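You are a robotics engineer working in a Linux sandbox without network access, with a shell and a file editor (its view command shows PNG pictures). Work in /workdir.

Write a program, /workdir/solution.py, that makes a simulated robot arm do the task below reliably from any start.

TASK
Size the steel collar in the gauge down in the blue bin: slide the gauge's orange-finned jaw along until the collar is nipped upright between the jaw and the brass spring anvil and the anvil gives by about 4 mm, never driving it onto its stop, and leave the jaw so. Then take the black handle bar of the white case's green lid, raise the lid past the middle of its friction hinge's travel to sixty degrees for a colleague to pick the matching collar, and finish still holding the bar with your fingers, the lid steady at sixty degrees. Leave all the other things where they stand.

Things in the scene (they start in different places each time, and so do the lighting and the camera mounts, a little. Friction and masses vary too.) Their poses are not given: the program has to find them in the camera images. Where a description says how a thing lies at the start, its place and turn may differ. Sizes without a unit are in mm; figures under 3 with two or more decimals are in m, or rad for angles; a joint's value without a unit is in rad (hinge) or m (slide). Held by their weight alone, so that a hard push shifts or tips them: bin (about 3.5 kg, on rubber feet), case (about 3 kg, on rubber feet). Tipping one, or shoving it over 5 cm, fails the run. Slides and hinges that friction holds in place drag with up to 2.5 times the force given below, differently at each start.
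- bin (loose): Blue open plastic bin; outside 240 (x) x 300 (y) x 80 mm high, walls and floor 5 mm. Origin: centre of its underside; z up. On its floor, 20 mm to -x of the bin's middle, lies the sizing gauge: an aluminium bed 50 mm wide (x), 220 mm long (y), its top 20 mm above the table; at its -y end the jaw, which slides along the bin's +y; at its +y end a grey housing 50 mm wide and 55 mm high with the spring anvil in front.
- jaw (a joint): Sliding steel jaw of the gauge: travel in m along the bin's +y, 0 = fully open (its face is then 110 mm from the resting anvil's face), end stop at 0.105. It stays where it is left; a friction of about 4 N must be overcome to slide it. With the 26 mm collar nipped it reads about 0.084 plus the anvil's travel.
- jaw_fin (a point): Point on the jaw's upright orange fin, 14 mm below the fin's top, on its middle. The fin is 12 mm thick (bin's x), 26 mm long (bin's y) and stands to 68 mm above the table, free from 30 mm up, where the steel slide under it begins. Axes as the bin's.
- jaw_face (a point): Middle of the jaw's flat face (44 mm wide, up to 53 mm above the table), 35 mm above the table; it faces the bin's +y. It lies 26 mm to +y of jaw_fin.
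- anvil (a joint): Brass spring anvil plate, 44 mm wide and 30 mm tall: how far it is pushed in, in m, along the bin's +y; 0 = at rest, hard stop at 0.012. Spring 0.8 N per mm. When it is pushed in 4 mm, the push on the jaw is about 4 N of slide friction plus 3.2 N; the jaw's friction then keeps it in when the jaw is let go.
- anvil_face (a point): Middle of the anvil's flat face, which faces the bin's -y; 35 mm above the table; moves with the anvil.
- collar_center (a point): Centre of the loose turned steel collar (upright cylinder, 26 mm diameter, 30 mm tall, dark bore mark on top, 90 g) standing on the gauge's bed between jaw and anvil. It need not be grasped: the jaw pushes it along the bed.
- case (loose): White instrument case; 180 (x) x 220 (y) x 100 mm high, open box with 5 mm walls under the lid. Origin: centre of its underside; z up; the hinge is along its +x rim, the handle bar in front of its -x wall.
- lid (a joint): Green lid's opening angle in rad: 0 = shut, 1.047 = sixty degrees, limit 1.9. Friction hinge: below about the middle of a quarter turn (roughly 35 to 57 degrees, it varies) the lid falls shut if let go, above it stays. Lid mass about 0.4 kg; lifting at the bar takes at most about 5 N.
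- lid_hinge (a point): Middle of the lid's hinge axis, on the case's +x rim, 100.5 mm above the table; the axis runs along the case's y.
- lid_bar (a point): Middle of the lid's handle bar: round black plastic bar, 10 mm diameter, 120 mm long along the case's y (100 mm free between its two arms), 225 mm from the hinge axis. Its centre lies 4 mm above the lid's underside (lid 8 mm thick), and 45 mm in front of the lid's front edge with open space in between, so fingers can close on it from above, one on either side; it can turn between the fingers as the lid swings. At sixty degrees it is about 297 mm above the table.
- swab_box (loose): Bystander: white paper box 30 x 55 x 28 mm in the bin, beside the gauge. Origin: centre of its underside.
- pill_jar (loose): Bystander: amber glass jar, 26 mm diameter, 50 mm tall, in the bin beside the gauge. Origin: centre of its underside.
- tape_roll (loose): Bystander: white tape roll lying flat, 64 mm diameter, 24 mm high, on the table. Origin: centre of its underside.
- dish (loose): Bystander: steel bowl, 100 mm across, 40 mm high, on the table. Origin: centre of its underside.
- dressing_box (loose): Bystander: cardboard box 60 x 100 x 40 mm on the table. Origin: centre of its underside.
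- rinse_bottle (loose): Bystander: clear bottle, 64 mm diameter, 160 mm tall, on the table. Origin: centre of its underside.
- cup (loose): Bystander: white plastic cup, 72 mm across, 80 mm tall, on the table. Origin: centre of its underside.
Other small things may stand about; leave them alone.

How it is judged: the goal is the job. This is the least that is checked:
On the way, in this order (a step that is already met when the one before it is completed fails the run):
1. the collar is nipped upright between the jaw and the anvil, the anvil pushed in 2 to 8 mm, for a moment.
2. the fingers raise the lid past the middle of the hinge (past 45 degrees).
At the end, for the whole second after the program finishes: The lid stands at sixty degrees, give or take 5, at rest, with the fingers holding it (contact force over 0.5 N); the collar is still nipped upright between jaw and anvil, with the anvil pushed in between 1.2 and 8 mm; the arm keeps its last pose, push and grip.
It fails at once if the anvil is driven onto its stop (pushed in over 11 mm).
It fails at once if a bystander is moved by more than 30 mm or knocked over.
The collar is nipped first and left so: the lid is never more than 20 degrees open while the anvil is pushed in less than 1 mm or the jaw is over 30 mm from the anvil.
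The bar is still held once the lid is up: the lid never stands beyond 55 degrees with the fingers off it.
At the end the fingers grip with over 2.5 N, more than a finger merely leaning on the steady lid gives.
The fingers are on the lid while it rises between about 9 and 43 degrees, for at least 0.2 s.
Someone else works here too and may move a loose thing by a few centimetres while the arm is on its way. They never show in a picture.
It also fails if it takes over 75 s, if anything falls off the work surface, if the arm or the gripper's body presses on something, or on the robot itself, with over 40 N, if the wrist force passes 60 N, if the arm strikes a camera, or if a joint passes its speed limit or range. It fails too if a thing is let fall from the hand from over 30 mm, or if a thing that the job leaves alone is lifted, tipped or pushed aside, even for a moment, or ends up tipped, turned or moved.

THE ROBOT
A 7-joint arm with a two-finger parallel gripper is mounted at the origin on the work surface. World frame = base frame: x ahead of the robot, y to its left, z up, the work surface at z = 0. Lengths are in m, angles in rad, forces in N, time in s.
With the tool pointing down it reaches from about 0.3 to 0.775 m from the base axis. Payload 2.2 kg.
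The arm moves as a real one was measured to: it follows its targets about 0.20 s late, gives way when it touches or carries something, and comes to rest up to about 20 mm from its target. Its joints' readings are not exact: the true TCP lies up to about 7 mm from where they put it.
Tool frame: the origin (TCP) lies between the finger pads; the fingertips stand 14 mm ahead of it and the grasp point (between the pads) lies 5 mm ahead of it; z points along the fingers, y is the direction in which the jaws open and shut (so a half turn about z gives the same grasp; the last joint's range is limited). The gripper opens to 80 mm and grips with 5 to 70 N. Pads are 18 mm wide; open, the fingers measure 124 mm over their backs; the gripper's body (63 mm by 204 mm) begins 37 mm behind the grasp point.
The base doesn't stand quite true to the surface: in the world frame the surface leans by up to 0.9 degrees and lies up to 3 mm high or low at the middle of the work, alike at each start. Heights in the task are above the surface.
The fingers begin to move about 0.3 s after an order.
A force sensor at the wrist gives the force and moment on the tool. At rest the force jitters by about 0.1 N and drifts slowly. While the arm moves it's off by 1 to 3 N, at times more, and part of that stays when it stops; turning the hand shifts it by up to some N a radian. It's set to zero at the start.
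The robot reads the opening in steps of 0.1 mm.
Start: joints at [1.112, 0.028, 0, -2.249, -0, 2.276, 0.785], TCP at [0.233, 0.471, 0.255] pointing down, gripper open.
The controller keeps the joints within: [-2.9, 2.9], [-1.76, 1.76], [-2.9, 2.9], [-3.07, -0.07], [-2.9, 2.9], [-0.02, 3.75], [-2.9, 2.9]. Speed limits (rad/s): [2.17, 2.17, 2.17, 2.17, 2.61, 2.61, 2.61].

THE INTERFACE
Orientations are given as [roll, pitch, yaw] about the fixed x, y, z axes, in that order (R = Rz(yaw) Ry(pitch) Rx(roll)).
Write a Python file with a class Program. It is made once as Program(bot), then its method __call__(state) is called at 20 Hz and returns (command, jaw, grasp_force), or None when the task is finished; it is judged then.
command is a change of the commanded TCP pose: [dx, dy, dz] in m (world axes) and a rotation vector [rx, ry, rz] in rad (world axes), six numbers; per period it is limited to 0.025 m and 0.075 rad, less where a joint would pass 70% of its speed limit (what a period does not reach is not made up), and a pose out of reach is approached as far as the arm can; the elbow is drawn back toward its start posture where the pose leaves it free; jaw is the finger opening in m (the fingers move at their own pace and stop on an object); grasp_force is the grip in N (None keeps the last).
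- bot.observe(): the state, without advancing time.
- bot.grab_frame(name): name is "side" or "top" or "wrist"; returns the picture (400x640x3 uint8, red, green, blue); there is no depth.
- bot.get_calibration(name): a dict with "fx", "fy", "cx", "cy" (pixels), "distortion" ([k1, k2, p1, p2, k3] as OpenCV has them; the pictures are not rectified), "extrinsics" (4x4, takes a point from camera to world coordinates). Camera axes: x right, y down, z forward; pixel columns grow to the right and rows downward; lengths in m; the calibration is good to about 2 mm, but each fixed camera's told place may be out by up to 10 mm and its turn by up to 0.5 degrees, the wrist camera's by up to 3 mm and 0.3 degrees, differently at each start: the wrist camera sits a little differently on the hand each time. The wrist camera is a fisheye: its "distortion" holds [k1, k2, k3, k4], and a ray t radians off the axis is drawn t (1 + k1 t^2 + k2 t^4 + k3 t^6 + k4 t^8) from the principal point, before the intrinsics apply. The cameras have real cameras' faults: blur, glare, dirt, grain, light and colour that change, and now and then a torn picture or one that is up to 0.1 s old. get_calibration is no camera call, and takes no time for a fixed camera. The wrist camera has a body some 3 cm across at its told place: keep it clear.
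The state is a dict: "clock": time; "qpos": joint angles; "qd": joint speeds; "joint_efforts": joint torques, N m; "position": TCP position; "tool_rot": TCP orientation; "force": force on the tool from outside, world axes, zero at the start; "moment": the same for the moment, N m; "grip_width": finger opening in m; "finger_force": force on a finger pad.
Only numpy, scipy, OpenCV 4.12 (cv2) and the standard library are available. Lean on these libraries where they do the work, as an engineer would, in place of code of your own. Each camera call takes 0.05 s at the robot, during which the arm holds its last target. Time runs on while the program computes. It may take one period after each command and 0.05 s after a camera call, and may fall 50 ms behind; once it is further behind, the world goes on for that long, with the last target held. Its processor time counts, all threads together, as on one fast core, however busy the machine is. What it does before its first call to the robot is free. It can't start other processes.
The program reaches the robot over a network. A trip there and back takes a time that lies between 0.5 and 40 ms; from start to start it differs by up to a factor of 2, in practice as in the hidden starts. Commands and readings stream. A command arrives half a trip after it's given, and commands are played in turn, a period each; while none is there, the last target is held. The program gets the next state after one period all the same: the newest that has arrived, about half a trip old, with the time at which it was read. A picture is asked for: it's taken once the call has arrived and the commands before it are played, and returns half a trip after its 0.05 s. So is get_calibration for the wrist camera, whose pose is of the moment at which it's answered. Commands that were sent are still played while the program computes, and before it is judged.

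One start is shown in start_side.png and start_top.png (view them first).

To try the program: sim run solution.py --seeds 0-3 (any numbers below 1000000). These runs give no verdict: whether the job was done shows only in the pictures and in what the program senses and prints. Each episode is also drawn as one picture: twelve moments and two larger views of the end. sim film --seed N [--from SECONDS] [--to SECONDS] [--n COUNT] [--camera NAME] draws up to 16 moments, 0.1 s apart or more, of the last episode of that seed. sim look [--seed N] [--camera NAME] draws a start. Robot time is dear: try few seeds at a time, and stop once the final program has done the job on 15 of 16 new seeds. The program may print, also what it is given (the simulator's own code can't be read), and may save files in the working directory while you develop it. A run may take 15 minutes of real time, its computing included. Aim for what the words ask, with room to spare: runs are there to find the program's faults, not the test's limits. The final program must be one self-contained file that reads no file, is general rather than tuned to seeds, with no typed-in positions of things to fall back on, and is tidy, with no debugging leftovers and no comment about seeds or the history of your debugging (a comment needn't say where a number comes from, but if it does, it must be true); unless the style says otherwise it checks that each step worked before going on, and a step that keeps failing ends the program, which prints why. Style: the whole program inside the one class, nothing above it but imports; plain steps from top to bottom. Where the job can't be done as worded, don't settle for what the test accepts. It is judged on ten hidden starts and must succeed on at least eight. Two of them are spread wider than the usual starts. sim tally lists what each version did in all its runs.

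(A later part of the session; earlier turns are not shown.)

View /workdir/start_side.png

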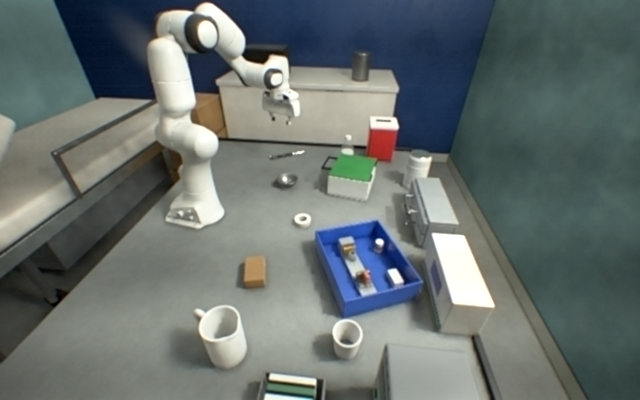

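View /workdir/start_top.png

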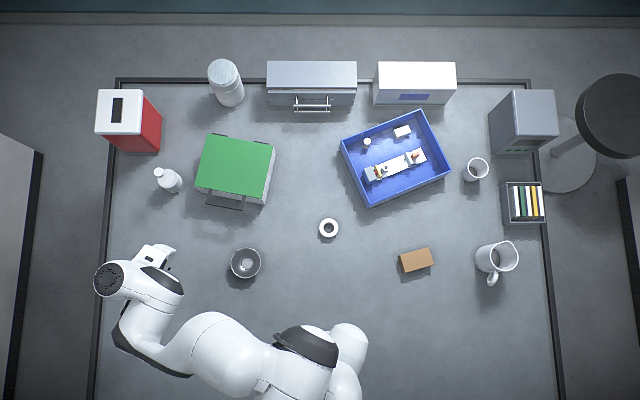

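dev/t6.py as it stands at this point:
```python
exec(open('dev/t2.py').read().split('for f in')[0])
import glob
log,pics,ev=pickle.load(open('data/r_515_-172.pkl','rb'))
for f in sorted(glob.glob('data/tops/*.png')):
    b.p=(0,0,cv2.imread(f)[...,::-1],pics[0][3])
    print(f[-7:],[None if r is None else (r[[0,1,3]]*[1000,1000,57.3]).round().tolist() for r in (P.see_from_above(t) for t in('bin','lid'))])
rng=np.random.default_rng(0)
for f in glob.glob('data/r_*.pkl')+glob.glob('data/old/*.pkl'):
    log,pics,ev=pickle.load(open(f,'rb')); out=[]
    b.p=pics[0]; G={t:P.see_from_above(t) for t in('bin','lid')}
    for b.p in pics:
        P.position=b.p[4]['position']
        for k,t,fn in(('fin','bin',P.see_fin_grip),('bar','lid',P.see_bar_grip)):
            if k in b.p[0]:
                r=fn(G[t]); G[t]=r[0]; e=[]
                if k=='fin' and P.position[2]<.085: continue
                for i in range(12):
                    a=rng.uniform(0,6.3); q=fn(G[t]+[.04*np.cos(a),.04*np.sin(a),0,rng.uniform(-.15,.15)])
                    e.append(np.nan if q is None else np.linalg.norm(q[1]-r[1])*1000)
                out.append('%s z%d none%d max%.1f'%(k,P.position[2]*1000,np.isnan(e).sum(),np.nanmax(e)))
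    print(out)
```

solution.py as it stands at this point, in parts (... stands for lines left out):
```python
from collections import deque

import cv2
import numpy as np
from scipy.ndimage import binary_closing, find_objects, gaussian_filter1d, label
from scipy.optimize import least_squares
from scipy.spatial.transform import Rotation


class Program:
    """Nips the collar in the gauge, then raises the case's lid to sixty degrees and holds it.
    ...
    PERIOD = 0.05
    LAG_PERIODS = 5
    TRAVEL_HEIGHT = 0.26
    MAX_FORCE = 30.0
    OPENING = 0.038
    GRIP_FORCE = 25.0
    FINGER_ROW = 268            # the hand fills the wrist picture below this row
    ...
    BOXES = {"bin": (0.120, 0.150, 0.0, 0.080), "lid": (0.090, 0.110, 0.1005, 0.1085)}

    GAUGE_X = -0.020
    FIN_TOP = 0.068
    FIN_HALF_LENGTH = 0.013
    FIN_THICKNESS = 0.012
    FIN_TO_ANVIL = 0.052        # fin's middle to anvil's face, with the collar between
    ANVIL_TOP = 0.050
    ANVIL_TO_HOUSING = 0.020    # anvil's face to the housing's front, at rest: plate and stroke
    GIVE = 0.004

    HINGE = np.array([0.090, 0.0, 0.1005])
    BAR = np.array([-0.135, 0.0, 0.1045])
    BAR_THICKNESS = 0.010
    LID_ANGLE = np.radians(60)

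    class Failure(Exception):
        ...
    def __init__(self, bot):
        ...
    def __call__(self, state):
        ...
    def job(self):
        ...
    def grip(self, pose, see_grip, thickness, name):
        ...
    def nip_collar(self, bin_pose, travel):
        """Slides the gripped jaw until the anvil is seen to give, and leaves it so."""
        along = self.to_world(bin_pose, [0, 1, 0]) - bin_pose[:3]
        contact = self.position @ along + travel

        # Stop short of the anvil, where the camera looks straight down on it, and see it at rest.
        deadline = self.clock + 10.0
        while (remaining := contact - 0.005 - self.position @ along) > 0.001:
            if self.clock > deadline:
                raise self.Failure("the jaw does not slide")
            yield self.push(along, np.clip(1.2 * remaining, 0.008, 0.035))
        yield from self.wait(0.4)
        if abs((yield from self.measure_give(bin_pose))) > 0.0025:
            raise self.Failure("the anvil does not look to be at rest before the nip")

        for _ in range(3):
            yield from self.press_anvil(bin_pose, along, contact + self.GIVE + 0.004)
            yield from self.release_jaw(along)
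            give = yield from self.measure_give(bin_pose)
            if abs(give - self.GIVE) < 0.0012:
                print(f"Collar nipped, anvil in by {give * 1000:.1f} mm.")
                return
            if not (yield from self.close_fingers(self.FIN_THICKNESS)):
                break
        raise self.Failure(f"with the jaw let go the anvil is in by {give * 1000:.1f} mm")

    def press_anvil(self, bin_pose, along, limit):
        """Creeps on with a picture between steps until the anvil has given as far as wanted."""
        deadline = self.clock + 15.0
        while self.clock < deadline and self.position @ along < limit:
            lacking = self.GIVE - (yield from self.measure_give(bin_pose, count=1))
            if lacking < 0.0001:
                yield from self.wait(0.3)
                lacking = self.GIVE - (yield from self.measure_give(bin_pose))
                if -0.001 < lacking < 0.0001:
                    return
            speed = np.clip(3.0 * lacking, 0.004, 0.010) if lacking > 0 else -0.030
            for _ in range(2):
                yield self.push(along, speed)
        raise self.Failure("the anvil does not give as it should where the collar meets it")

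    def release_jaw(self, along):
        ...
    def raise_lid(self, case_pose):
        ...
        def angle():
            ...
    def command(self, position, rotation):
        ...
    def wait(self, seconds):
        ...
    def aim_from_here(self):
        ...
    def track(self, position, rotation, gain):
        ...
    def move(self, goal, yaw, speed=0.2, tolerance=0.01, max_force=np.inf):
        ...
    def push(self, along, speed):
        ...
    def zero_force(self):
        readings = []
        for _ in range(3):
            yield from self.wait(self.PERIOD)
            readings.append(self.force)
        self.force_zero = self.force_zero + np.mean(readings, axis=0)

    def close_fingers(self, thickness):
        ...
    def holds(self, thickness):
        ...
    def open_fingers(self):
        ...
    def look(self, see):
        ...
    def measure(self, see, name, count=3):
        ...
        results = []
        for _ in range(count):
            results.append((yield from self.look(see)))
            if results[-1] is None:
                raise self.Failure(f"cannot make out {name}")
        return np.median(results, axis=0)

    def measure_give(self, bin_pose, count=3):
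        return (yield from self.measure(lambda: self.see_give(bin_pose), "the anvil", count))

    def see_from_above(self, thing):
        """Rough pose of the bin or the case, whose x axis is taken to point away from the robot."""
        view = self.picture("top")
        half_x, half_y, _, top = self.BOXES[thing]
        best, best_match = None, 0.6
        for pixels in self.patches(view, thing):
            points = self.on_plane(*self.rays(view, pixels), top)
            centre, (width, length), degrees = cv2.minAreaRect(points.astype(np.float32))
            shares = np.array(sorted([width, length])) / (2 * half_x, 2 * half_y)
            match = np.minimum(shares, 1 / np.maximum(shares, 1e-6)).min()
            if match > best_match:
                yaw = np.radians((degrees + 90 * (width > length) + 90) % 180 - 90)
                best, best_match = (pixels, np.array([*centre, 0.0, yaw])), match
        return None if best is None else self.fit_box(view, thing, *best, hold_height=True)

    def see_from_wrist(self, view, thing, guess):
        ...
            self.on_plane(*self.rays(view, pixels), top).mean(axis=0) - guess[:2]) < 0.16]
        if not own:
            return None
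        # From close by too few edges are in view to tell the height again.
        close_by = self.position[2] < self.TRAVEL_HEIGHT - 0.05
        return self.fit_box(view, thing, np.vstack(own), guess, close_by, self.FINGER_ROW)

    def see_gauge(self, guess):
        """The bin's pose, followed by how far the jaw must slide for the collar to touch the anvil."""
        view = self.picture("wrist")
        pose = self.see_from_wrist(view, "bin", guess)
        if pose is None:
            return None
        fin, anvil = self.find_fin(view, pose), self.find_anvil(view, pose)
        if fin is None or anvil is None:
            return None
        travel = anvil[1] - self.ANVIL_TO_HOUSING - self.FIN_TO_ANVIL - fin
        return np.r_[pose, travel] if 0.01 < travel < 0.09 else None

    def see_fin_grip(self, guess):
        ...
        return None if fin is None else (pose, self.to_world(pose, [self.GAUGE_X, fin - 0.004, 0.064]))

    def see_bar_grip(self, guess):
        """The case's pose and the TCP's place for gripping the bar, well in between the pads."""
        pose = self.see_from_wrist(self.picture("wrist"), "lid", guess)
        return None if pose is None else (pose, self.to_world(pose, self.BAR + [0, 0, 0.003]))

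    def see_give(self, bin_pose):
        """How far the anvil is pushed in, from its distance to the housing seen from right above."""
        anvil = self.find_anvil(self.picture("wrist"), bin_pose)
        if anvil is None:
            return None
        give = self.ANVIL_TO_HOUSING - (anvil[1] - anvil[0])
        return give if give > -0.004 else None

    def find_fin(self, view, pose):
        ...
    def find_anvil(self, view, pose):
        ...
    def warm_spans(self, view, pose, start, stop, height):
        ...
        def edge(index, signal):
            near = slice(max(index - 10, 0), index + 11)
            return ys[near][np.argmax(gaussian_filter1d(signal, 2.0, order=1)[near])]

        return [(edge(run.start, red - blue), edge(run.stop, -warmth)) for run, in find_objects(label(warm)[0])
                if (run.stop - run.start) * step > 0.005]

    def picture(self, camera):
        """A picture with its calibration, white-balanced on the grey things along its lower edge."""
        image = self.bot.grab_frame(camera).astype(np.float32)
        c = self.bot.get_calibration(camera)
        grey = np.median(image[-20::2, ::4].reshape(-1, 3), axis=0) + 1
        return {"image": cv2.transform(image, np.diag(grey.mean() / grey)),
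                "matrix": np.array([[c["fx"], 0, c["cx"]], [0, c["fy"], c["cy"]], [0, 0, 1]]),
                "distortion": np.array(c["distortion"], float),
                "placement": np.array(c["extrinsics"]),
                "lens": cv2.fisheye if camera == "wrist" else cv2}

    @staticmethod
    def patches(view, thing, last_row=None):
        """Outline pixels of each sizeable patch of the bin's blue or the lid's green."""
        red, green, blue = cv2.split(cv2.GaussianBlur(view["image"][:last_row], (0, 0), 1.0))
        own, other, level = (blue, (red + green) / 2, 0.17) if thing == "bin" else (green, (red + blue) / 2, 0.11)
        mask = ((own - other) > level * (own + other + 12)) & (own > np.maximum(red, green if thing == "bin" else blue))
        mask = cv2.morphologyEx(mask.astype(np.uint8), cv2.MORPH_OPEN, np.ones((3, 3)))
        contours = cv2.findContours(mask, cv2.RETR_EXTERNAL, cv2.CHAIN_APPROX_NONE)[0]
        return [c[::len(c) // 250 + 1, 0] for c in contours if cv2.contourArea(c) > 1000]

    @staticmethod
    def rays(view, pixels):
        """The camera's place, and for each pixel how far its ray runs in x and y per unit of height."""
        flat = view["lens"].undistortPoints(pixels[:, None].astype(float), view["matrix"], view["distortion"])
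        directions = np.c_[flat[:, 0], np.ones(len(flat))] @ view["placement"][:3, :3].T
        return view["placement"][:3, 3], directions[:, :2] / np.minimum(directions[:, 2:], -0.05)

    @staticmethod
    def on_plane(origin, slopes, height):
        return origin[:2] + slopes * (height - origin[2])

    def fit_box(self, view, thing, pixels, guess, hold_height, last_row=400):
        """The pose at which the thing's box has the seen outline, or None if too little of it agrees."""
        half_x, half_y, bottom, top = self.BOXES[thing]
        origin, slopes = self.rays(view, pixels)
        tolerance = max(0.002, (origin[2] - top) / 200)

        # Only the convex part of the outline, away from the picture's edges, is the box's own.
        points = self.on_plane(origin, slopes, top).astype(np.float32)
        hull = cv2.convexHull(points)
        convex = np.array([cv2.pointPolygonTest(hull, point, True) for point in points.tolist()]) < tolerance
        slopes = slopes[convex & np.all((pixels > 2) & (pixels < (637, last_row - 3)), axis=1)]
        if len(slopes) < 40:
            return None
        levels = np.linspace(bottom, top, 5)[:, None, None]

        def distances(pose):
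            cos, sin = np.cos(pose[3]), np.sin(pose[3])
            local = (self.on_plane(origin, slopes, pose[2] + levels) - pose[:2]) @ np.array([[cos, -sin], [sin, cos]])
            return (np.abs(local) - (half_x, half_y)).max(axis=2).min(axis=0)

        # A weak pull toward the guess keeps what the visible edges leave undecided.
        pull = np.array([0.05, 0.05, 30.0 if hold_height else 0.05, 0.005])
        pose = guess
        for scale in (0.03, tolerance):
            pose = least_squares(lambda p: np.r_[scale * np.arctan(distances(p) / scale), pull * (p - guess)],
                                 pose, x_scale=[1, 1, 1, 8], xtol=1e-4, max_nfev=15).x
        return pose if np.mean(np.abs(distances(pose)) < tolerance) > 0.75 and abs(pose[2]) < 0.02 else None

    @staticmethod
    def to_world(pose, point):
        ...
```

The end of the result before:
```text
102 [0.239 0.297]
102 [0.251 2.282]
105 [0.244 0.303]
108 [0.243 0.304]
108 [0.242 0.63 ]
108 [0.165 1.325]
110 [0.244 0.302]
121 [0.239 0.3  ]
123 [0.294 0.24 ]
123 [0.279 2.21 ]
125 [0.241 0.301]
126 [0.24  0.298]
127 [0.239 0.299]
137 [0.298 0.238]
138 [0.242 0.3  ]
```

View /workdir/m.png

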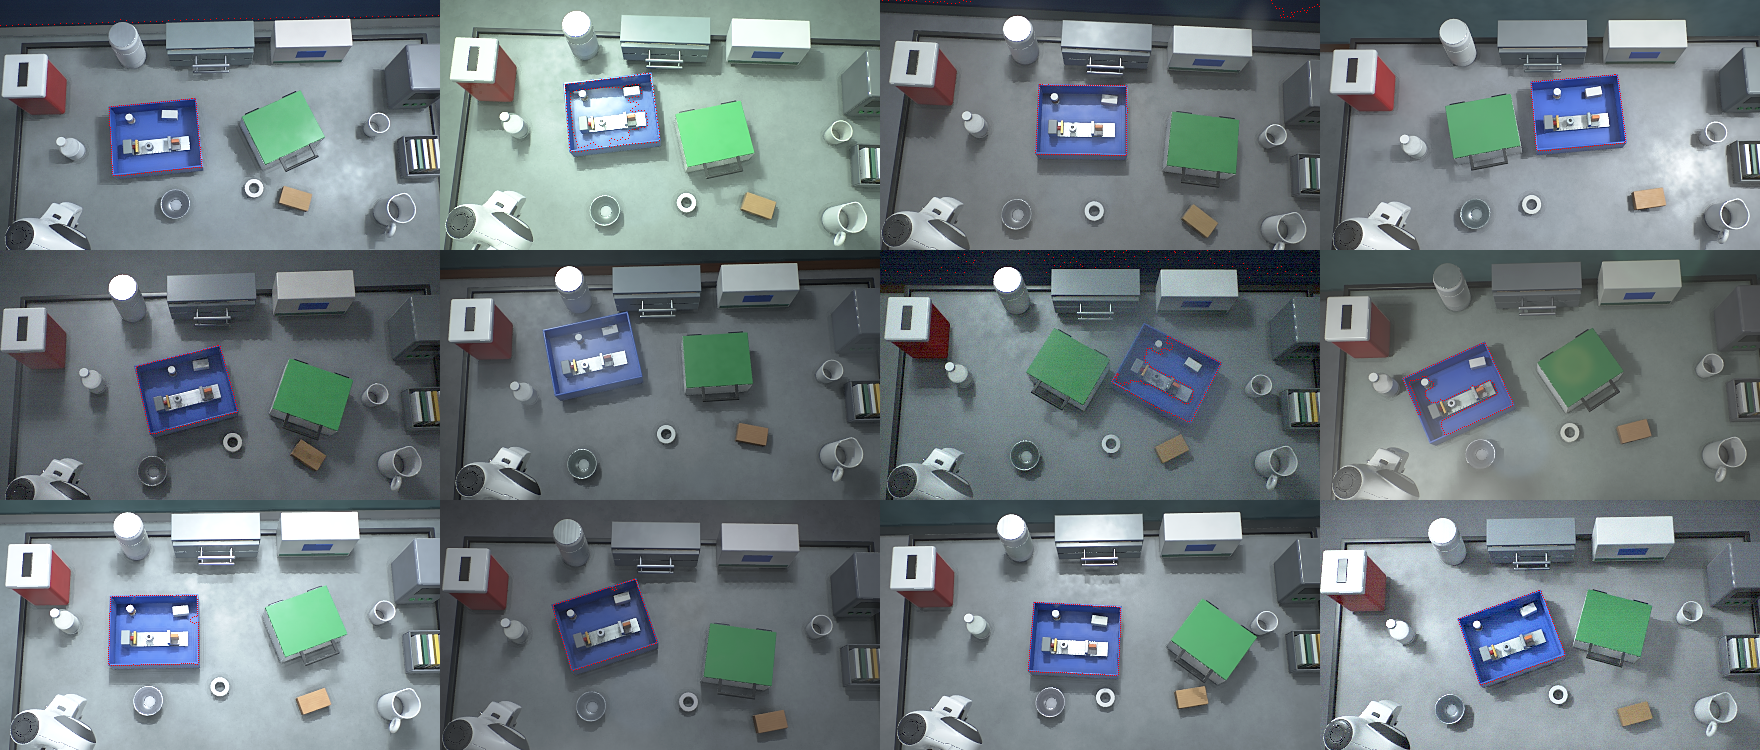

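```bash
cd /workdir; python3 - <<'E'
s=open('solution.py').read()
def between(a,b,new):
    global s
    i=s.index(a); j=s.index(b,i); s=s[:i]+new+s[j:]
def rep(a,b):
    global s
    assert s.count(a)==1,a
    s=s.replace(a,b)
between("        best, best_match = None","    def see_gauge",'''        tint = self.tint(view["image"], thing)
        best, best_match = None, 0.75
        for level in (0.05, 0.08, 0.12, 0.17):
            for pixels in self.outlines(tint > level):
                points = self.on_plane(*self.rays(view, pixels), top)
                centre, (width, length), degrees = cv2.minAreaRect(points.astype(np.float32))
                match = 1 - np.abs(np.array(sorted([width, length])) / (2 * half_x, 2 * half_y) - 1).max()
                if match > best_match:
                    yaw = np.radians((degrees + 90 * (width > length) + 90) % 180 - 90)
                    best, best_match = np.array([*centre, 0.0, yaw]), match
        return best

    def see_from_wrist(self, view, thing, guess):
        """Pose of the bin or the case from the part of its outline that the wrist camera sees."""
        top = self.BOXES[thing][3]
        tint = self.tint(view["image"][:self.FINGER_ROW], thing)
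        level = np.clip(0.35 * np.percentile(tint[::4, ::4], 92), 0.04, 0.15)
        own = [pixels for pixels in self.outlines(tint > level)
               if np.linalg.norm(self.on_plane(*self.rays(view, pixels), top).mean(axis=0) - guess[:2]) < 0.16]
        return self.fit_box(view, thing, np.vstack(own), guess) if own else None

''')
between("    @staticmethod\n    def patches","    @staticmethod\n    def rays",'''    @staticmethod
    def tint(image, thing):
        """How strongly each pixel has the bin's blue or the lid's green, whatever its brightness."""
        red, green, blue = cv2.split(cv2.GaussianBlur(image, (0, 0), 1.0))
        own, other = (blue, np.maximum(red, green)) if thing == "bin" else (green, np.maximum(red, blue))
        return (own - other) / (own + other + 12)

    @staticmethod
    def outlines(mask):
        """Pixels along the outline of each sizeable patch."""
        mask = cv2.morphologyEx(mask.astype(np.uint8), cv2.MORPH_OPEN, np.ones((3, 3)))
        contours = cv2.findContours(mask, cv2.RETR_EXTERNAL, cv2.CHAIN_APPROX_NONE)[0]
        return [c[::len(c) // 250 + 1, 0] for c in contours if cv2.contourArea(c) > 1000]

''')
rep("guess, hold_height, last_row=400):","guess):")
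rep("        tolerance = max(0.002, (origin[2] - top) / 200)\n","        tolerance = 0.002\n")
rep("(637, last_row - 3)","(view[\"image\"].shape[1] - 3, self.FINGER_ROW - 3)")
rep('''        # A weak pull toward the guess keeps what the visible edges leave undecided.
        pull = np.array([0.05, 0.05, 30.0 if hold_height''','''        # A weak pull toward the guess keeps what the visible edges leave undecided.
        # From close by too few edges are in view to tell the height again.
        close_by = self.position[2] < self.TRAVEL_HEIGHT - 0.05
        pull = np.array([0.05, 0.05, 30.0 if close_by''')
open('solution.py','w').write(s)
E
python3 dev/t6.py
cat > dev/t8.py <<'E'
exec(open('dev/t2.py').read().split('for f in')[0])
import glob
rng=np.random.default_rng(0)
V={'plain':lambda i:i,'veil':lambda i:i*.75+60,'heavy':lambda i:i*.6+100,'bright':lambda i:i*1.7,'dark':lambda i:i*.35+rng.normal(0,4,i.shape),'warm':lambda i:i*[1.2,1,.8],'cold':lambda i:i*[.8,1,1.25],'blur':lambda i:cv2.GaussianBlur(i,(0,0),2)}
for f in glob.glob('data/r_*.pkl')+glob.glob('data/old/*.pkl'):
    log,pics,ev=pickle.load(open(f,'rb')); print(f)
    b.p=pics[0]; G0={t:P.see_from_above(t) for t in('bin','lid')}; ref=None
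    for nm,v in V.items():
        G=dict(G0); T=[]; gv=[]; tr=[]
        for p in pics:
            b.p=(0,0,np.clip(v(p[2].astype(float)),0,255).astype(np.uint8),p[3]); P.position=p[4]['position']
            if 'gauge' in p[0]: r=P.see_gauge(G['bin']); tr.append(np.nan if r is None else r[4]*1000)
            if 'gap' in p[0] or 'give' in p[0]: r=P.see_give(G['bin']); gv.append(np.nan if r is None else r*1000)
            for k,t,fn in(('fin','bin',P.see_fin_grip),('bar','lid',P.see_bar_grip)):
                if k in p[0]:
                    r=fn(G[t]); T.append(r[1]*1000 if r else np.full(3,np.nan)); G[t]=r[0] if r else G[t]
        T=np.array(T); gv=np.array(gv)
        if ref is None: ref=T,gv
        print('  %6s'%nm,'dT',np.abs(T-ref[0]).max(0).round(1),'z',T[[0,-1],2].round(1),'travel',np.round(tr[0],1),'give %.1f..%.1f'%(gv[0],gv[-1]),'maxd %.1f'%np.abs(gv-ref[1]).max())
E
python3 dev/t8.py
```

```text
100.png [[625.0, 264.0, -9.0], [568.0, -121.0, -3.0]]
101.png [[633.0, -155.0, 28.0], [641.0, 258.0, -19.0]]
102.png [[531.0, 273.0, 7.0], [570.0, -149.0, 26.0]]
103.png [[655.0, -203.0, -5.0], [575.0, 327.0, -3.0]]
104.png [[536.0, 247.0, 2.0], [587.0, -212.0, 4.0]]
105.png [[620.0, 224.0, 9.0], [547.0, -122.0, 13.0]]
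106.png [[533.0, -251.0, -6.0], [596.0, 202.0, -8.0]]
107.png [[555.0, 226.0, 6.0], [559.0, -110.0, 8.0]]
108.png [[595.0, 119.0, 0.0], [521.0, -282.0, -6.0]]
109.png [[533.0, -255.0, -1.0], [503.0, 262.0, -8.0]]
110.png [[625.0, -68.0, 6.0], [564.0, 246.0, 13.0]]
111.png [[497.0, 264.0, 31.0], [594.0, -128.0, 19.0]]
112.png [[563.0, 266.0, -14.0], [576.0, -211.0, 0.0]]
113.png [[564.0, 59.0, 9.0], [509.0, -271.0, -26.0]]
114.png [[604.0, -140.0, 9.0], [525.0, 196.0, 24.0]]
115.png [[512.0, -321.0, -2.0], [612.0, 246.0, 20.0]]
116.png [[476.0, 239.0, 27.0], [579.0, -300.0, -3.0]]
117.png [[519.0, 295.0, -8.0], [535.0, -307.0, 6.0]]
118.png [[530.0, -125.0, -5.0], [563.0, 209.0, 9.0]]
119.png [[547.0, 312.0, -20.0], [540.0, -172.0, 5.0]]
120.png [[582.0, 167.0, -14.0], [532.0, -188.0, -7.0]]
121.png [[528.0, 170.0, 16.0], [514.0, -248.0, -18.0]]
122.png [[643.0, 286.0, 16.0], [627.0, -131.0, 5.0]]
123.png [[585.0, -163.0, -27.0], [598.0, 162.0, -29.0]]
124.png [[590.0, -70.0, -3.0], [541.0, 304.0, 29.0]]
125.png [[515.0, 327.0, 27.0], [602.0, -75.0, 35.0]]
126.png [[555.0, 279.0, 2.0], [592.0, -225.0, 22.0]]
127.png [[576.0, 243.0, 20.0], [479.0, -206.0, -6.0]]
128.png [[639.0, -123.0, 10.0], [582.0, 280.0, 24.0]]
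129.png [[543.0, -231.0, -5.0], [530.0, 224.0, 22.0]]
130.png [[535.0, -259.0, -15.0], [517.0, 95.0, -14.0]]
131.png [[517.0, 227.0, -21.0], [576.0, -183.0, 5.0]]
132.png [[643.0, -201.0, 1.0], [569.0, 156.0, 18.0]]
133.png [[576.0, 226.0, 17.0], [484.0, -228.0, -8.0]]
134.png [[511.0, -211.0, 19.0], [582.0, 191.0, 4.0]]
135.png [[512.0, 115.0, 22.0], [572.0, -209.0, 10.0]]
136.png [[485.0, 314.0, 23.0], [579.0, -302.0, -18.0]]
137.png [[529.0, 138.0, -2.0], [535.0, -317.0, -36.0]]
138.png [[535.0, 153.0, 21.0], [585.0, -185.0, -14.0]]
139.png [[542.0, 315.0, -27.0], [527.0, -134.0, -3.0]]
['fin z257 none0 max0.2', 'fin z104 none0 max0.1', 'bar z258 none0 max0.0', 'bar z154 none0 max0.0', 'bar z154 none0 max0.0', 'bar z111 none0 max0.0']
['fin z257 none0 max0.2', 'fin z111 none0 max0.1', 'bar z262 none0 max0.0', 'bar z152 none0 max0.0', 'bar z108 none0 max0.0']
['fin z256 none0 max0.0', 'fin z110 none0 max1.4', 'bar z258 none0 max0.0', 'bar z151 none0 max0.0', 'bar z150 none0 max0.0', 'bar z108 none0 max0.0']
['fin z257 none0 max0.0', 'fin z110 none0 max0.2', 'bar z260 none0 max0.0', 'bar z150 none0 max0.0', 'bar z106 none0 max0.0']
['fin z257 none0 max0.0', 'fin z109 none0 max0.1', 'bar z257 none0 max0.0', 'bar z152 none0 max0.0', 'bar z111 none0 max0.0']
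['fin z258 none0 max0.0', 'fin z109 none0 max0.2', 'bar z256 none0 max0.0', 'bar z145 none0 max0.0', 'bar z107 none0 max0.0']
['fin z257 none0 max0.2', 'fin z111 none0 max0.1', 'bar z262 none0 max0.0', 'bar z152 none0 max0.0', 'bar z110 none0 max0.0']
['fin z260 none0 max0.0', 'fin z104 none0 max0.2', 'fin z106 none0 max0.1', 'bar z259 none0 max0.0', 'bar z149 none0 max0.0', 'bar z108 none0 max0.0']
['fin z257 none0 max0.2', 'fin z105 none0 max0.2', 'bar z260 none0 max0.0', 'bar z154 none0 max0.0', 'bar z152 none0 max0.0', 'bar z111 none0 max0.0']
data/r_561_+222.pkl
   plain dT [0. 0. 0.] z [ 64.5 111.8] travel 70.8 give 1.2..4.2 maxd 0.0
    veil dT [nan nan nan] z [ 65.2 111.6] travel 70.4 give 1.4..9.6 maxd 8.2
   heavy dT [nan nan nan] z [ 65.4 110.8] travel 70.6 give 13.0..12.2 maxd 12.2
  bright dT [nan nan nan] z [ 64.1 111.8] travel 70.8 give 1.2..3.8 maxd 0.6
    dark dT [nan nan nan] z [ 65. 111.] travel 71.0 give 1.0..4.2 maxd 1.2
    warm dT [0.1 0.4 0. ] z [ 64.5 111.8] travel 70.8 give 1.2..4.2 maxd 0.2
    cold dT [0.1 0.2 0.1] z [ 64.6 111.9] travel 70.8 give 1.2..4.2 maxd 0.2
    blur dT [nan nan nan] z [ 65.1 113.1] travel 70.2 give 1.0..3.8 maxd 1.0
data/r_515_-172.pkl
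   plain dT [0. 0. 0.] z [ 67.5 108.9] travel 81.0 give 0.8..3.6 maxd 0.0
    veil dT [0.6 1.7 1.5] z [ 69.  108.7] travel 81.2 give -0.2..3.4 maxd 1.4
   heavy dT [2.3 1.3 2. ] z [ 68.7 106.9] travel 75.6 give 8.0..9.6 maxd 7.2
  bright dT [0.7 0.6 0.5] z [ 68.  109.1] travel 80.8 give 1.0..3.6 maxd 0.2
    dark dT [0.3 0.8 0.3] z [ 67.7 109.2] travel 81.6 give 1.0..3.6 maxd 1.4
    warm dT [0.2 0.1 0.2] z [ 67.5 109.1] travel 81.0 give 1.0..3.6 maxd 0.2
    cold dT [0.2 0.1 0.2] z [ 67.5 109.1] travel 81.0 give 1.0..3.6 maxd 0.2
    blur dT [0.8 0.6 1.1] z [ 68.  109.9] travel 80.6 give 1.2..3.8 maxd 0.6
data/r_667_-231.pkl
   plain dT [0. 0. 0.] z [ 68.  108.6] travel 72.8 give 0.0..5.2 maxd 0.0
    veil dT [0.1 0.3 0.2] z [ 68.2 108.6] travel 72.6 give 8.0..12.6 maxd 8.4
   heavy dT [0.7 0.4 0.9] z [ 67.7 107.7] travel nan give 8.0..12.6 maxd 9.6
  bright dT [nan nan nan] z [ 68.  108.2] travel 71.6 give -0.4..4.2 maxd 1.0
    dark dT [0.1 0.5 0.2] z [ 68.1 108.8] travel 72.6 give 0.2..5.4 maxd 0.4
    warm dT [0.1 0.2 0.2] z [ 67.7 108.6] travel 72.8 give -0.0..5.0 maxd 0.2
    cold dT [0.1 0.1 0. ] z [ 68.  108.6] travel 72.6 give -0.0..5.0 maxd 0.2
    blur dT [nan nan nan] z [ 69.1 109.2] travel 71.0 give 0.2..4.8 maxd 1.0
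data/r_612_-090.pkl
   plain dT [0. 0. 0.] z [ 68.8 107.6] travel 70.2 give 0.6..4.6 maxd 0.0
    veil dT [nan nan nan] z [ 68.5 107.2] travel 70.8 give 0.4..4.4 maxd 0.6
   heavy dT [nan nan nan] z [ 68.2 105.7] travel 71.0 give 1.0..4.4 maxd 3.4
  bright dT [1.  0.6 0.8] z [ 69.5 108. ] travel 70.0 give 12.4..8.8 maxd 12.2
    dark dT [0.3 0.5 1. ] z [ 68.5 108.6] travel 68.6 give 0.6..4.8 maxd 2.4
    warm dT [0.  0.1 0.1] z [ 68.7 107.6] travel 70.2 give 0.4..4.6 maxd 0.2
    cold dT [nan nan nan] z [ 68.9 107.4] travel 70.2 give 0.4..4.8 maxd 1.0
    blur dT [nan nan nan] z [ 70.4 108.5] travel 69.2 give 1.2..5.2 maxd 1.4
data/r_537_+131.pkl
   plain dT [0. 0. 0.] z [ 67.  111.5] travel 80.8 give 0.2..4.8 maxd 0.0
    veil dT [0.3 0.4 0.2] z [ 67.3 111.4] travel 80.4 give 0.2..4.8 maxd 0.2
   heavy dT [0.8 0.4 0.9] z [ 67.4 110.6] travel 80.4 give 0.2..4.8 maxd 0.2
  bright dT [3.4 5.2 4.7] z [ 62.4 111.5] travel 79.2 give 6.2..3.4 maxd 9.0
    dark dT [0.2 0.8 0.2] z [ 67.2 111.2] travel 80.6 give 0.4..4.6 maxd 0.2
    warm dT [0.1 0.  0.1] z [ 67.  111.6] travel 81.0 give -0.0..4.6 maxd 0.4
    cold dT [0.2 0.1 0.1] z [ 67.2 111.5] travel 80.8 give 0.2..4.6 maxd nan
    blur dT [0.8 1.  1.1] z [ 67.9 112.6] travel 80.6 give 0.4..4.6 maxd 0.4
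data/old/r_477_-110.pkl
   plain dT [0. 0. 0.] z [ 65.9 105.6] travel 57.6 give 0.6..4.0 maxd 0.0
    veil dT [0.4 1.  0.9] z [ 66.9 105.5] travel 58.0 give -0.4..8.8 maxd 5.8
   heavy dT [2.1 0.4 2.3] z [ 66.2 103.3] travel 54.4 give 5.8..8.8 maxd 6.2
  bright dT [0.1 0.2 0.1] z [ 66.1 105.6] travel 57.6 give 0.8..4.0 maxd 1.2
    dark dT [0.3 0.5 0.4] z [ 66.4 105.4] travel 59.2 give -0.6..3.8 maxd 1.2
    warm dT [0.1 0.1 0. ] z [ 65.9 105.6] travel 57.8 give 0.6..4.0 maxd 0.2
    cold dT [0.1 0.1 0. ] z [ 66.  105.6] travel 57.8 give 0.8..4.0 maxd 0.2
    blur dT [0.5 0.9 0.8] z [ 66.6 106.3] travel 57.4 give -0.4..4.0 maxd 1.0
data/old/r_515_-172.pkl
   plain dT [0. 0. 0.] z [ 67.5 108.8] travel 81.0 give 0.8..4.4 maxd 0.0
    veil dT [0.8 1.7 1.5] z [ 69.  108.5] travel 81.2 give -0.2..4.6 maxd 1.2
   heavy dT [2.  1.4 1.4] z [ 68.7 107.4] travel 75.6 give 7.8..12.0 maxd 8.0
  bright dT [0.3 0.5 0.5] z [ 68.  108.9] travel 80.8 give 0.8..4.4 maxd 0.2
    dark dT [0.3 1.1 0.6] z [ 68.1 108.9] travel 81.0 give -0.4..4.4 maxd 1.2
    warm dT [0.1 0.1 0.1] z [ 67.5 108.9] travel 81.0 give 0.8..4.4 maxd 0.2
    cold dT [0.1 0.1 0. ] z [ 67.5 108.9] travel 81.0 give 0.8..4.6 maxd 0.2
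    blur dT [0.7 0.7 0.9] z [ 68.  109.7] travel 80.6 give 1.0..4.8 maxd 0.6
data/old/r_519_-117.pkl
   plain dT [0. 0. 0.] z [ 66.7 107. ] travel 83.6 give 1.4..3.0 maxd 0.0
    veil dT [nan nan nan] z [ 67.8 107. ] travel 83.2 give 0.2..3.0 maxd 1.2
   heavy dT [1.2 0.9 1.6] z [ 67.3 105.4] travel 71.0 give 8.2..9.6 maxd 7.8
  bright dT [0.4 0.2 0.2] z [ 66.5 107. ] travel 83.8 give 1.2..3.0 maxd 1.4
    dark dT [0.2 0.4 0.2] z [ 66.9 106.9] travel 84.4 give 0.4..3.0 maxd 1.0
    warm dT [0.2 0.3 0.2] z [ 66.5 107.1] travel 83.6 give 1.4..3.0 maxd 0.2
    cold dT [0.1 0.  0. ] z [ 66.7 107. ] travel 83.6 give 1.4..3.0 maxd 1.0
    blur dT [nan nan nan] z [ 67.6 107.9] travel 82.8 give 1.4..3.4 maxd 0.6
data/old/r_510_+243.pkl
   plain dT [0. 0. 0.] z [ 64.9 110.7] travel 65.4 give -0.2..4.2 maxd 0.0
    veil dT [0.4 0.5 0.5] z [ 65.4 110.4] travel 61.4 give 6.2..9.4 maxd 6.4
   heavy dT [2.2 1.2 2.2] z [ 65.7 108.5] travel 55.8 give 6.4..12.4 maxd 10.8
  bright dT [1.  1.3 0.5] z [ 64.4 111.1] travel 66.8 give -0.8..3.6 maxd 0.8
    dark dT [0.1 0.3 0.2] z [ 64.7 110.9] travel 67.0 give 2.0..4.2 maxd 2.2
    warm dT [0.1 0.2 0. ] z [ 64.9 110.7] travel 65.4 give -0.2..4.2 maxd 0.2
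    cold dT [0.1 0.2 0.1] z [ 65.  110.7] travel 65.4 give -0.2..4.2 maxd 0.2
    blur dT [0.5 1.  1. ] z [ 65.9 111.6] travel 64.4 give -0.2..3.8 maxd 0.4
data/old/r_531_+304.pkl
   plain dT [nan nan nan] z [ 61.5 105.2] travel 69.6 give 2.8..4.6 maxd 0.0
    veil dT [nan nan nan] z [ 62.1 105.2] travel 69.4 give 1.4..4.6 maxd 2.0
   heavy dT [nan nan nan] z [ 62.6 104.3] travel 69.2 give 12.4..12.2 maxd 11.0
  bright dT [nan nan nan] z [ 59.9 105.1] travel 70.4 give 8.0..3.8 maxd 6.6
    dark dT [nan nan nan] z [ 61.6 105.1] travel 70.2 give 2.8..4.6 maxd 1.8
    warm dT [nan nan nan] z [ 61.5 105.1] travel 69.6 give 2.6..4.4 maxd 0.4
    cold dT [nan nan nan] z [ 61.5 105.3] travel 69.6 give 3.0..4.6 maxd 2.0
    blur dT [nan nan nan] z [ 62.3 106.2] travel 68.6 give 3.0..4.8 maxd 0.6
Traceback (most recent call last):
  File "/workdir/dev/t6.py", line 15, in <module>
    r=fn(G[t]); G[t]=r[0]; e=[]
                     ~^^^
TypeError: 'NoneType' object is not subscriptable
```

```bash
cd /workdir; python3 - <<'E'
s=open('solution.py').read()
def between(a,b,new):
    global s
    i=s.index(a); j=s.index(b,i); s=s[:i]+new+s[j:]
def rep(a,b):
    global s
    assert s.count(a)==1,a
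    s=s.replace(a,b)
rep("find_objects, gaussian_filter1d, label","find_objects, label")
rep("    ANVIL_TO_HOUSING = 0.020    # anvil's face to the housing's front, at rest: plate and stroke\n","")
rep("contact - 0.005","contact - 0.007")
between("        if abs((yield from self.measure_give","        for _ in range(3):\n            yield from self.press",'''        at_rest = yield from self.measure(lambda: self.find_anvil(self.picture("wrist"), bin_pose), "the anvil")

        def measure_give(count=3):
            face = yield from self.measure(lambda: self.find_anvil(self.picture("wrist"), bin_pose), "the anvil", count)
            return face - at_rest

''')
rep('''        at_rest = yield from self.measure(lambda: self.find_anvil(self.picture("wrist"), bin_pose), "the anvil")

        def measure_give(count=3):
            face = yield from self.measure(lambda: self.find_anvil(self.picture("wrist"), bin_pose), "the anvil", count)
            return face - at_rest
''','''        at_rest = yield from self.measure_anvil(bin_pose)
''')
rep("self.press_anvil(bin_pose, along, contact + self.GIVE + 0.004)","self.press_anvil(bin_pose, along, at_rest + self.GIVE, contact + self.GIVE + 0.005)")
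rep("give = yield from self.measure_give(bin_pose)","give = (yield from self.measure_anvil(bin_pose)) - at_rest")
rep("< 0.0012:","< 0.0015:")
rep("bin_pose, along, limit):","bin_pose, along, goal, limit):")
rep('until the anvil has given as far as wanted."""','until the anvil\'s face is at the goal; the hand stays short of the limit."""')
rep("Creeps on with a picture between steps until","Creeps on, watching, until")
rep("self.GIVE - (yield from self.measure_give(bin_pose, count=1))","goal - (yield from self.measure_anvil(bin_pose, count=1))")
rep("self.GIVE - (yield from self.measure_give(bin_pose))","goal - (yield from self.measure_anvil(bin_pose))")
rep("if lacking < 0.0001:","if lacking <= 0:")
rep("if -0.001 < lacking < 0.0001:","if -0.001 < lacking <= 0:")
between("    def measure_give","    def see_from_above",'''    def measure_anvil(self, bin_pose, count=3):
        return (yield from self.measure(lambda: self.see_anvil(bin_pose), "the anvil", count))

''')
rep("anvil[1] - self.ANVIL_TO_HOUSING - self.FIN_TO_ANVIL","anvil - self.FIN_TO_ANVIL")
between("    def see_give","    def picture",'''    def see_anvil(self, bin_pose):
        return self.find_anvil(self.picture("wrist"), bin_pose)

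    def find_fin(self, view, pose):
        """The bin's y of the fin's middle, from the rear edge of its top."""
        rear = self.warm_edge(view, pose, np.linspace(-0.003, 0.003, 9), (-0.15, 0.03), self.FIN_TOP, 0.018)
        return None if rear is None else rear + self.FIN_HALF_LENGTH

    def find_anvil(self, view, pose):
        """The bin's y of the anvil's face, from its top edge to either side of the collar."""
        side = np.linspace(0.011, 0.018, 8)
        return self.warm_edge(view, pose, np.r_[-side, side], (0.01, 0.13), self.ANVIL_TOP, 0.005)

    def warm_edge(self, view, pose, offsets, y_range, height, length):
        """Where orange or brass of at least some length begins on lines along the gauge, at a height."""
        step = 0.0001
        ys = np.arange(*y_range, step)
        x, y = np.meshgrid(self.GAUGE_X + offsets, ys)
        points = self.to_world(pose, np.c_[x.ravel(), y.ravel(), np.full(x.size, height)])
        in_camera = (points - view["placement"][:3, 3]) @ view["placement"][:3, :3]
        pixels = cv2.fisheye.projectPoints(in_camera[None], np.zeros(3), np.zeros(3),
                                           view["matrix"], view["distortion"])[0]
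        strip = cv2.remap(view["image"], pixels.reshape(*x.shape, 2).astype(np.float32), None, cv2.INTER_LINEAR)
        warmth = np.maximum(strip[..., 0] - strip[..., 2], 0).mean(axis=1)
        warm = binary_closing(warmth > max(0.4 * warmth.max(), 10), np.ones(20))
        starts = [ys[run.start] for run, in find_objects(label(warm)[0]) if (run.stop - run.start) * step > length]
        return starts[0] if starts else None

''')
rep("        return pose if np.mean(np.abs(distances(pose)) < tolerance) > 0.75 and","        self.dbg=np.percentile(np.abs(distances(pose)),75)\n        return pose if np.mean(np.abs(distances(pose)) < 2 * tolerance) > 0.75 and")
open('solution.py','w').write(s)
t=open('dev/t8.py').read()
t=t.replace("P.see_give(","P.see_anvil(").replace("gv=np.array(gv)","gv=np.array(gv); gv-=gv[0]").replace("'give' in p[0]","'give' in p[0] or 'anvil' in p[0]")
t=t.replace("gv=[];","gv=[]; D=[];").replace("r=fn(G[t]);","r=fn(G[t]); D.append(P.dbg*1000);").replace("'give %.1f..%.1f'%(gv[0],gv[-1])","'give %.1f %.1f'%(gv[-4],gv[-1]),'res',np.round(D,1)")
open('dev/t8.py','w').write(t)
E
python3 dev/t8.py
```

```text
data/r_561_+222.pkl
   plain dT [0. 0. 0.] z [ 64.5 111.8] travel 72.2 give 4.1 3.5 res [0.7 1.6 1.6 0.7 0.8 0.7 0.4] maxd 0.0
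    veil dT [0.6 0.6 0.7] z [ 65.2 111.6] travel 71.8 give 4.2 3.6 res [0.7 2.1 2.1 0.7 0.8 0.7 0.3] maxd 0.1
   heavy dT [1.4 0.7 1. ] z [ 65.4 110.8] travel 72.0 give 4.1 3.6 res [0.8 2.2 2.2 0.8 0.9 0.8 0.4] maxd 0.1
  bright dT [nan nan nan] z [ 64.1 111.8] travel 71.6 give 4.1 3.5 res [0.6 4.4 4.4 0.7 0.9 0.7 0.4] maxd 0.1
    dark dT [0.8 0.7 0.8] z [ 65. 111.] travel 71.9 give 4.2 3.5 res [0.8 2.5 2.5 0.7 0.9 0.7 0.5] maxd 0.2
    warm dT [0.  0.3 0. ] z [ 64.5 111.8] travel 72.2 give 4.1 3.5 res [0.7 1.5 1.5 0.7 0.8 0.8 0.4] maxd 0.1
    cold dT [0.1 0.2 0.1] z [ 64.6 111.9] travel 72.3 give 4.1 3.5 res [0.7 1.9 1.9 0.6 0.8 0.7 0.4] maxd 0.1
    blur dT [1.  0.6 1.3] z [ 65.1 113.1] travel 71.6 give 4.1 3.5 res [0.7 3.3 3.3 0.6 0.7 0.5 0.4] maxd 0.1
data/r_515_-172.pkl
   plain dT [0. 0. 0.] z [ 67.5 108.9] travel 82.2 give 3.4 3.4 res [1.3 1.6 1.6 0.6 0.9 0.2] maxd 0.0
    veil dT [0.6 1.6 1.5] z [ 69.  108.7] travel 81.4 give 3.6 3.6 res [1.3 1.7 1.7 0.6 0.6 0.2] maxd 0.2
   heavy dT [2.3 1.3 2. ] z [ 68.7 106.9] travel 81.6 give 3.6 3.6 res [1.2 1.5 1.5 0.6 0.6 0.3] maxd 0.2
  bright dT [0.7 0.4 0.5] z [ 68.  109.1] travel 82.1 give 3.4 3.4 res [1.4 2.  2.  0.6 0.8 0.2] maxd 0.1
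    dark dT [0.3 0.6 0.3] z [ 67.7 109.2] travel 81.5 give 3.4 3.4 res [1.4 1.4 1.4 0.7 0.7 0.4] maxd 0.1
    warm dT [0.2 0.1 0.2] z [ 67.5 109.1] travel 82.2 give 3.3 3.3 res [1.3 1.5 1.5 0.6 0.8 0.2] maxd 0.1
    cold dT [0.2 0.1 0.2] z [ 67.5 109.1] travel 82.2 give 3.4 3.4 res [1.3 1.5 1.5 0.6 0.8 0.2] maxd 0.1
    blur dT [0.8 0.7 1.1] z [ 68.  109.9] travel 81.3 give 3.4 3.4 res [1.5 1.5 1.5 0.7 0.7 0.2] maxd 0.1
data/r_667_-231.pkl
   plain dT [0. 0. 0.] z [ 68.  108.6] travel 73.7 give 4.7 4.0 res [1.2 1.6 1.6 0.4 0.4 0.4 0.2] maxd 0.0
    veil dT [0.1 0.3 0.2] z [ 68.2 108.6] travel 73.5 give 4.7 4.0 res [1.  2.  2.  0.4 0.5 0.4 0.2] maxd 0.1
   heavy dT [0.7 0.4 0.9] z [ 67.7 107.7] travel 73.6 give 4.7 4.0 res [1.  1.4 1.4 0.6 0.5 0.4 0.2] maxd 0.1
  bright dT [0.5 0.7 0.4] z [ 68.  108.2] travel 72.1 give 4.6 3.9 res [1.1 2.  2.  0.6 0.5 0.4 0.2] maxd 0.2
    dark dT [0.2 0.5 0.2] z [ 68.1 108.8] travel 73.3 give 4.7 3.9 res [1.1 1.9 1.9 0.6 0.4 0.4 0.2] maxd 0.1
    warm dT [0.1 0.3 0.2] z [ 67.7 108.6] travel 73.5 give 4.7 4.0 res [1.2 1.6 1.6 0.4 0.5 0.4 0.2] maxd 0.1
    cold dT [0.1 0.1 0. ] z [ 68.  108.6] travel 73.7 give 4.7 4.0 res [1.2 1.6 1.6 0.4 0.4 0.4 0.2] maxd 0.1
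    blur dT [0.4 1.4 1.1] z [ 69.1 109.2] travel 72.5 give 4.8 4.1 res [1.1 3.7 3.7 0.4 0.4 0.3 0.2] maxd 0.1
data/r_612_-090.pkl
   plain dT [0. 0. 0.] z [ 68.8 107.6] travel 71.6 give 4.2 3.7 res [1.  1.3 1.3 0.7 0.4 0.2] maxd 0.0
    veil dT [0.6 0.6 0.4] z [ 68.5 107.2] travel 71.7 give 4.3 3.8 res [0.9 2.1 2.1 0.6 0.4 0.2] maxd 0.2
   heavy dT [2.3 1.  2. ] z [ 68.2 105.7] travel 71.9 give 4.3 3.8 res [0.9 2.  2.  0.8 0.5 0.3] maxd 0.2
  bright dT [1.  0.5 0.8] z [ 69.5 108. ] travel 71.4 give 4.3 3.9 res [1.5 0.5 0.5 0.6 0.4 0.3] maxd 0.2
    dark dT [0.3 0.5 1. ] z [ 68.5 108.6] travel 71.5 give 4.2 3.7 res [1.  1.3 1.3 0.7 0.6 0.4] maxd 0.1
    warm dT [0.  0.1 0.1] z [ 68.7 107.6] travel 71.6 give 4.2 3.8 res [1.  0.7 0.7 0.7 0.4 0.2] maxd 0.1
    cold dT [0.2 0.1 0.3] z [ 68.9 107.4] travel 71.6 give 4.3 3.8 res [1.  3.  3.  0.7 0.4 0.2] maxd 0.1
    blur dT [nan nan nan] z [ 70.4 108.5] travel 70.4 give 4.6 4.3 res [1.2 4.9 4.9 0.9 0.3 0.2] maxd 0.6
data/r_537_+131.pkl
   plain dT [0. 0. 0.] z [ 67.  111.5] travel 81.3 give 4.2 3.6 res [0.9 1.1 1.1 0.7 0.7 0.2] maxd 0.0
    veil dT [0.3 0.2 0.2] z [ 67.3 111.4] travel 81.1 give 4.1 3.6 res [0.9 0.8 0.8 0.8 0.6 0.2] maxd 0.1
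   heavy dT [0.8 0.2 0.9] z [ 67.4 110.6] travel 80.9 give 4.1 3.6 res [0.9 0.7 0.7 0.9 0.9 0.2] maxd 0.1
  bright dT [3.5 5.7 4.7] z [ 62.4 111.5] travel 78.7 give 3.7 5.2 res [1.1 1.8 1.8 0.8 0.7 0.2] maxd nan
    dark dT [0.2 0.4 0.2] z [ 67.2 111.2] travel 81.0 give 4.2 3.8 res [1.  0.7 0.7 0.8 0.6 0.4] maxd 0.2
    warm dT [0.1 0.2 0.1] z [ 67.  111.6] travel 81.5 give 4.1 3.6 res [0.9 1.1 1.1 0.8 0.7 0.2] maxd 0.2
    cold dT [0.2 0.1 0.1] z [ 67.2 111.5] travel 81.3 give 4.2 3.7 res [0.9 1.  1.  0.8 0.7 0.2] maxd 0.2
    blur dT [0.8 1.6 1.1] z [ 67.9 112.6] travel 79.9 give 4.3 3.7 res [1.  1.2 1.2 0.9 0.6 0.2] maxd 0.2
data/old/r_477_-110.pkl
   plain dT [0. 0. 0.] z [ 65.9 105.6] travel 58.7 give 3.7 3.3 res [1.1 1.5 1.5 0.6 0.4 0.3] maxd 0.0
    veil dT [0.4 0.9 0.9] z [ 66.9 105.5] travel 58.3 give 3.7 3.3 res [1.1 1.6 1.6 0.6 0.5 0.2] maxd 0.1
   heavy dT [2.1 0.4 2.3] z [ 66.2 103.3] travel 58.5 give 3.6 3.3 res [1.1 1.2 1.2 0.5 0.5 0.3] maxd 0.1
  bright dT [0.1 0.1 0.1] z [ 66.1 105.6] travel 58.7 give 3.7 3.3 res [1.1 1.4 1.4 0.6 0.5 0.2] maxd 0.1
    dark dT [0.3 0.5 0.4] z [ 66.4 105.4] travel 58.7 give 3.6 3.3 res [1.1 1.5 1.5 0.7 0.5 0.3] maxd 0.1
    warm dT [0.1 0.1 0. ] z [ 65.9 105.6] travel 58.7 give 3.7 3.3 res [1.1 1.4 1.4 0.6 0.5 0.3] maxd 0.1
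    cold dT [0.1 0.1 0. ] z [ 66.  105.6] travel 58.7 give 3.7 3.3 res [1.1 1.5 1.5 0.6 0.5 0.3] maxd 0.1
    blur dT [0.5 1.  0.8] z [ 66.6 106.3] travel 58.2 give 3.7 3.4 res [1.2 1.7 1.7 0.6 0.5 0.3] maxd 0.1
data/old/r_515_-172.pkl
   plain dT [0. 0. 0.] z [ 67.5 108.8] travel 82.2 give 4.0 3.7 res [1.3 1.4 1.4 0.6 0.8 0.2] maxd 0.0
    veil dT [0.8 1.5 1.5] z [ 69.  108.5] travel 81.4 give 4.1 3.8 res [1.3 2.  2.  0.6 0.8 0.3] maxd 0.1
   heavy dT [2.  1.3 1.4] z [ 68.7 107.4] travel 81.6 give 4.1 3.8 res [1.2 1.7 1.7 0.5 0.7 0.3] maxd 0.1
  bright dT [0.3 0.6 0.5] z [ 68.  108.9] travel 82.1 give 4.1 3.8 res [1.4 1.7 1.7 0.5 0.6 0.2] maxd 0.1
    dark dT [0.3 0.6 0.6] z [ 68.1 108.9] travel 82.1 give 4.0 3.7 res [1.4 1.6 1.6 0.6 0.7 0.5] maxd 0.1
    warm dT [0.1 0.1 0.1] z [ 67.5 108.9] travel 82.2 give 4.0 3.7 res [1.3 1.4 1.4 0.5 0.7 0.2] maxd 0.1
    cold dT [0.1 0.1 0. ] z [ 67.5 108.9] travel 82.2 give 4.0 3.7 res [1.3 1.4 1.4 0.6 0.7 0.3] maxd 0.1
    blur dT [0.7 0.6 0.9] z [ 68.  109.7] travel 81.3 give 4.0 3.7 res [1.5 1.5 1.5 0.7 0.8 0.2] maxd 0.1
data/old/r_519_-117.pkl
   plain dT [0. 0. 0.] z [ 66.7 107. ] travel 83.8 give 2.4 2.0 res [0.9 1.4 1.4 1.4 0.5 0.5 0.2] maxd 0.0
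    veil dT [0.7 1.1 1.1] z [ 67.8 107. ] travel 83.3 give 2.5 2.1 res [0.8 3.  2.2 2.2 0.5 0.4 0.2] maxd 0.2
   heavy dT [1.2 0.9 1.6] z [ 67.3 105.4] travel 83.6 give 2.5 2.1 res [0.8 1.4 1.5 1.5 0.5 0.7 0.2] maxd 0.1
  bright dT [0.4 0.1 0.2] z [ 66.5 107. ] travel 83.9 give 2.4 1.9 res [0.9 1.5 1.3 1.3 0.5 0.5 0.2] maxd 0.1
    dark dT [0.2 0.4 0.2] z [ 66.9 106.9] travel 83.7 give 2.4 2.0 res [0.9 1.7 1.4 1.4 0.8 0.4 0.3] maxd 0.1
    warm dT [0.2 0.2 0.2] z [ 66.5 107.1] travel 83.8 give 2.4 2.0 res [0.8 1.5 1.2 1.2 0.5 0.4 0.2] maxd 0.1
    cold dT [0.1 0.  0. ] z [ 66.7 107. ] travel 83.8 give 2.4 2.0 res [0.9 1.5 1.4 1.4 0.5 0.5 0.2] maxd 0.1
    blur dT [1.  1.1 0.9] z [ 67.6 107.9] travel 82.3 give 2.6 2.1 res [0.9 2.9 2.3 2.3 0.5 0.3 0.2] maxd 0.2
data/old/r_510_+243.pkl
   plain dT [0. 0. 0.] z [ 64.9 110.7] travel 67.1 give 4.0 3.6 res [0.6 0.9 0.9 0.5 0.3 0.5 0.2] maxd 0.0
    veil dT [0.4 0.5 0.5] z [ 65.4 110.4] travel 66.9 give 4.0 3.6 res [0.6 1.3 1.3 0.6 0.5 0.5 0.2] maxd 0.1
   heavy dT [2.2 1.2 2.2] z [ 65.7 108.5] travel 66.7 give 4.1 3.6 res [0.6 1.4 1.4 0.5 0.7 0.6 0.2] maxd 0.1
  bright dT [0.9 1.  0.5] z [ 64.4 111.1] travel 67.1 give 4.0 3.5 res [0.6 1.1 1.1 0.5 0.5 0.3 0.2] maxd 0.2
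    dark dT [0.1 0.3 0.2] z [ 64.7 110.9] travel 66.9 give 4.0 3.5 res [0.7 0.8 0.8 0.6 0.4 0.4 0.3] maxd 0.1
    warm dT [0.1 0.2 0. ] z [ 64.9 110.7] travel 67.0 give 4.0 3.5 res [0.7 0.9 0.9 0.5 0.5 0.5 0.1] maxd 0.1
    cold dT [0.1 0.2 0.1] z [ 65.  110.7] travel 66.9 give 4.0 3.6 res [0.7 0.9 0.9 0.5 0.4 0.5 0.1] maxd 0.1
    blur dT [0.5 1.  1. ] z [ 65.9 111.6] travel 66.3 give 4.1 3.7 res [0.6 1.7 1.7 0.5 0.3 0.4 0.2] maxd 0.1
data/old/r_531_+304.pkl
   plain dT [0. 0. 0.] z [ 61.5 105.2] travel 70.0 give 4.3 3.9 res [0.6 2.4 2.4 0.6 0.4 0.4 0.2] maxd 0.0
    veil dT [0.8 0.7 0.7] z [ 62.1 105.2] travel 69.8 give 4.3 3.9 res [0.6 2.9 2.9 0.7 0.4 0.5 0.2] maxd 0.1
   heavy dT [1.3 1.1 1.1] z [ 62.6 104.3] travel 69.6 give 4.4 4.0 res [0.7 4.  4.  0.7 0.6 0.6 0.3] maxd 0.1
  bright dT [2.1 1.7 1.6] z [ 59.9 105.1] travel 70.2 give nan nan res [0.7 1.3 1.3 0.7 0.4 0.5 0.2] maxd nan
    dark dT [0.4 0.5 0.1] z [ 61.6 105.1] travel 69.7 give 4.3 3.9 res [0.7 2.8 2.8 0.7 0.5 0.6 0.4] maxd 0.1
    warm dT [0.2 0.2 0.1] z [ 61.5 105.1] travel 69.7 give 4.2 3.8 res [0.6 2.5 2.5 0.6 0.4 0.4 0.2] maxd 0.1
    cold dT [nan nan nan] z [ 61.5 105.3] travel 70.1 give 4.3 4.0 res [0.6 4.7 4.7 0.7 0.4 0.4 0.2] maxd 0.1
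    blur dT [nan nan nan] z [ 62.3 106.2] travel 69.4 give 4.4 4.0 res [0.6 5.4 5.4 0.7 0.4 0.5 0.2] maxd 0.1
```

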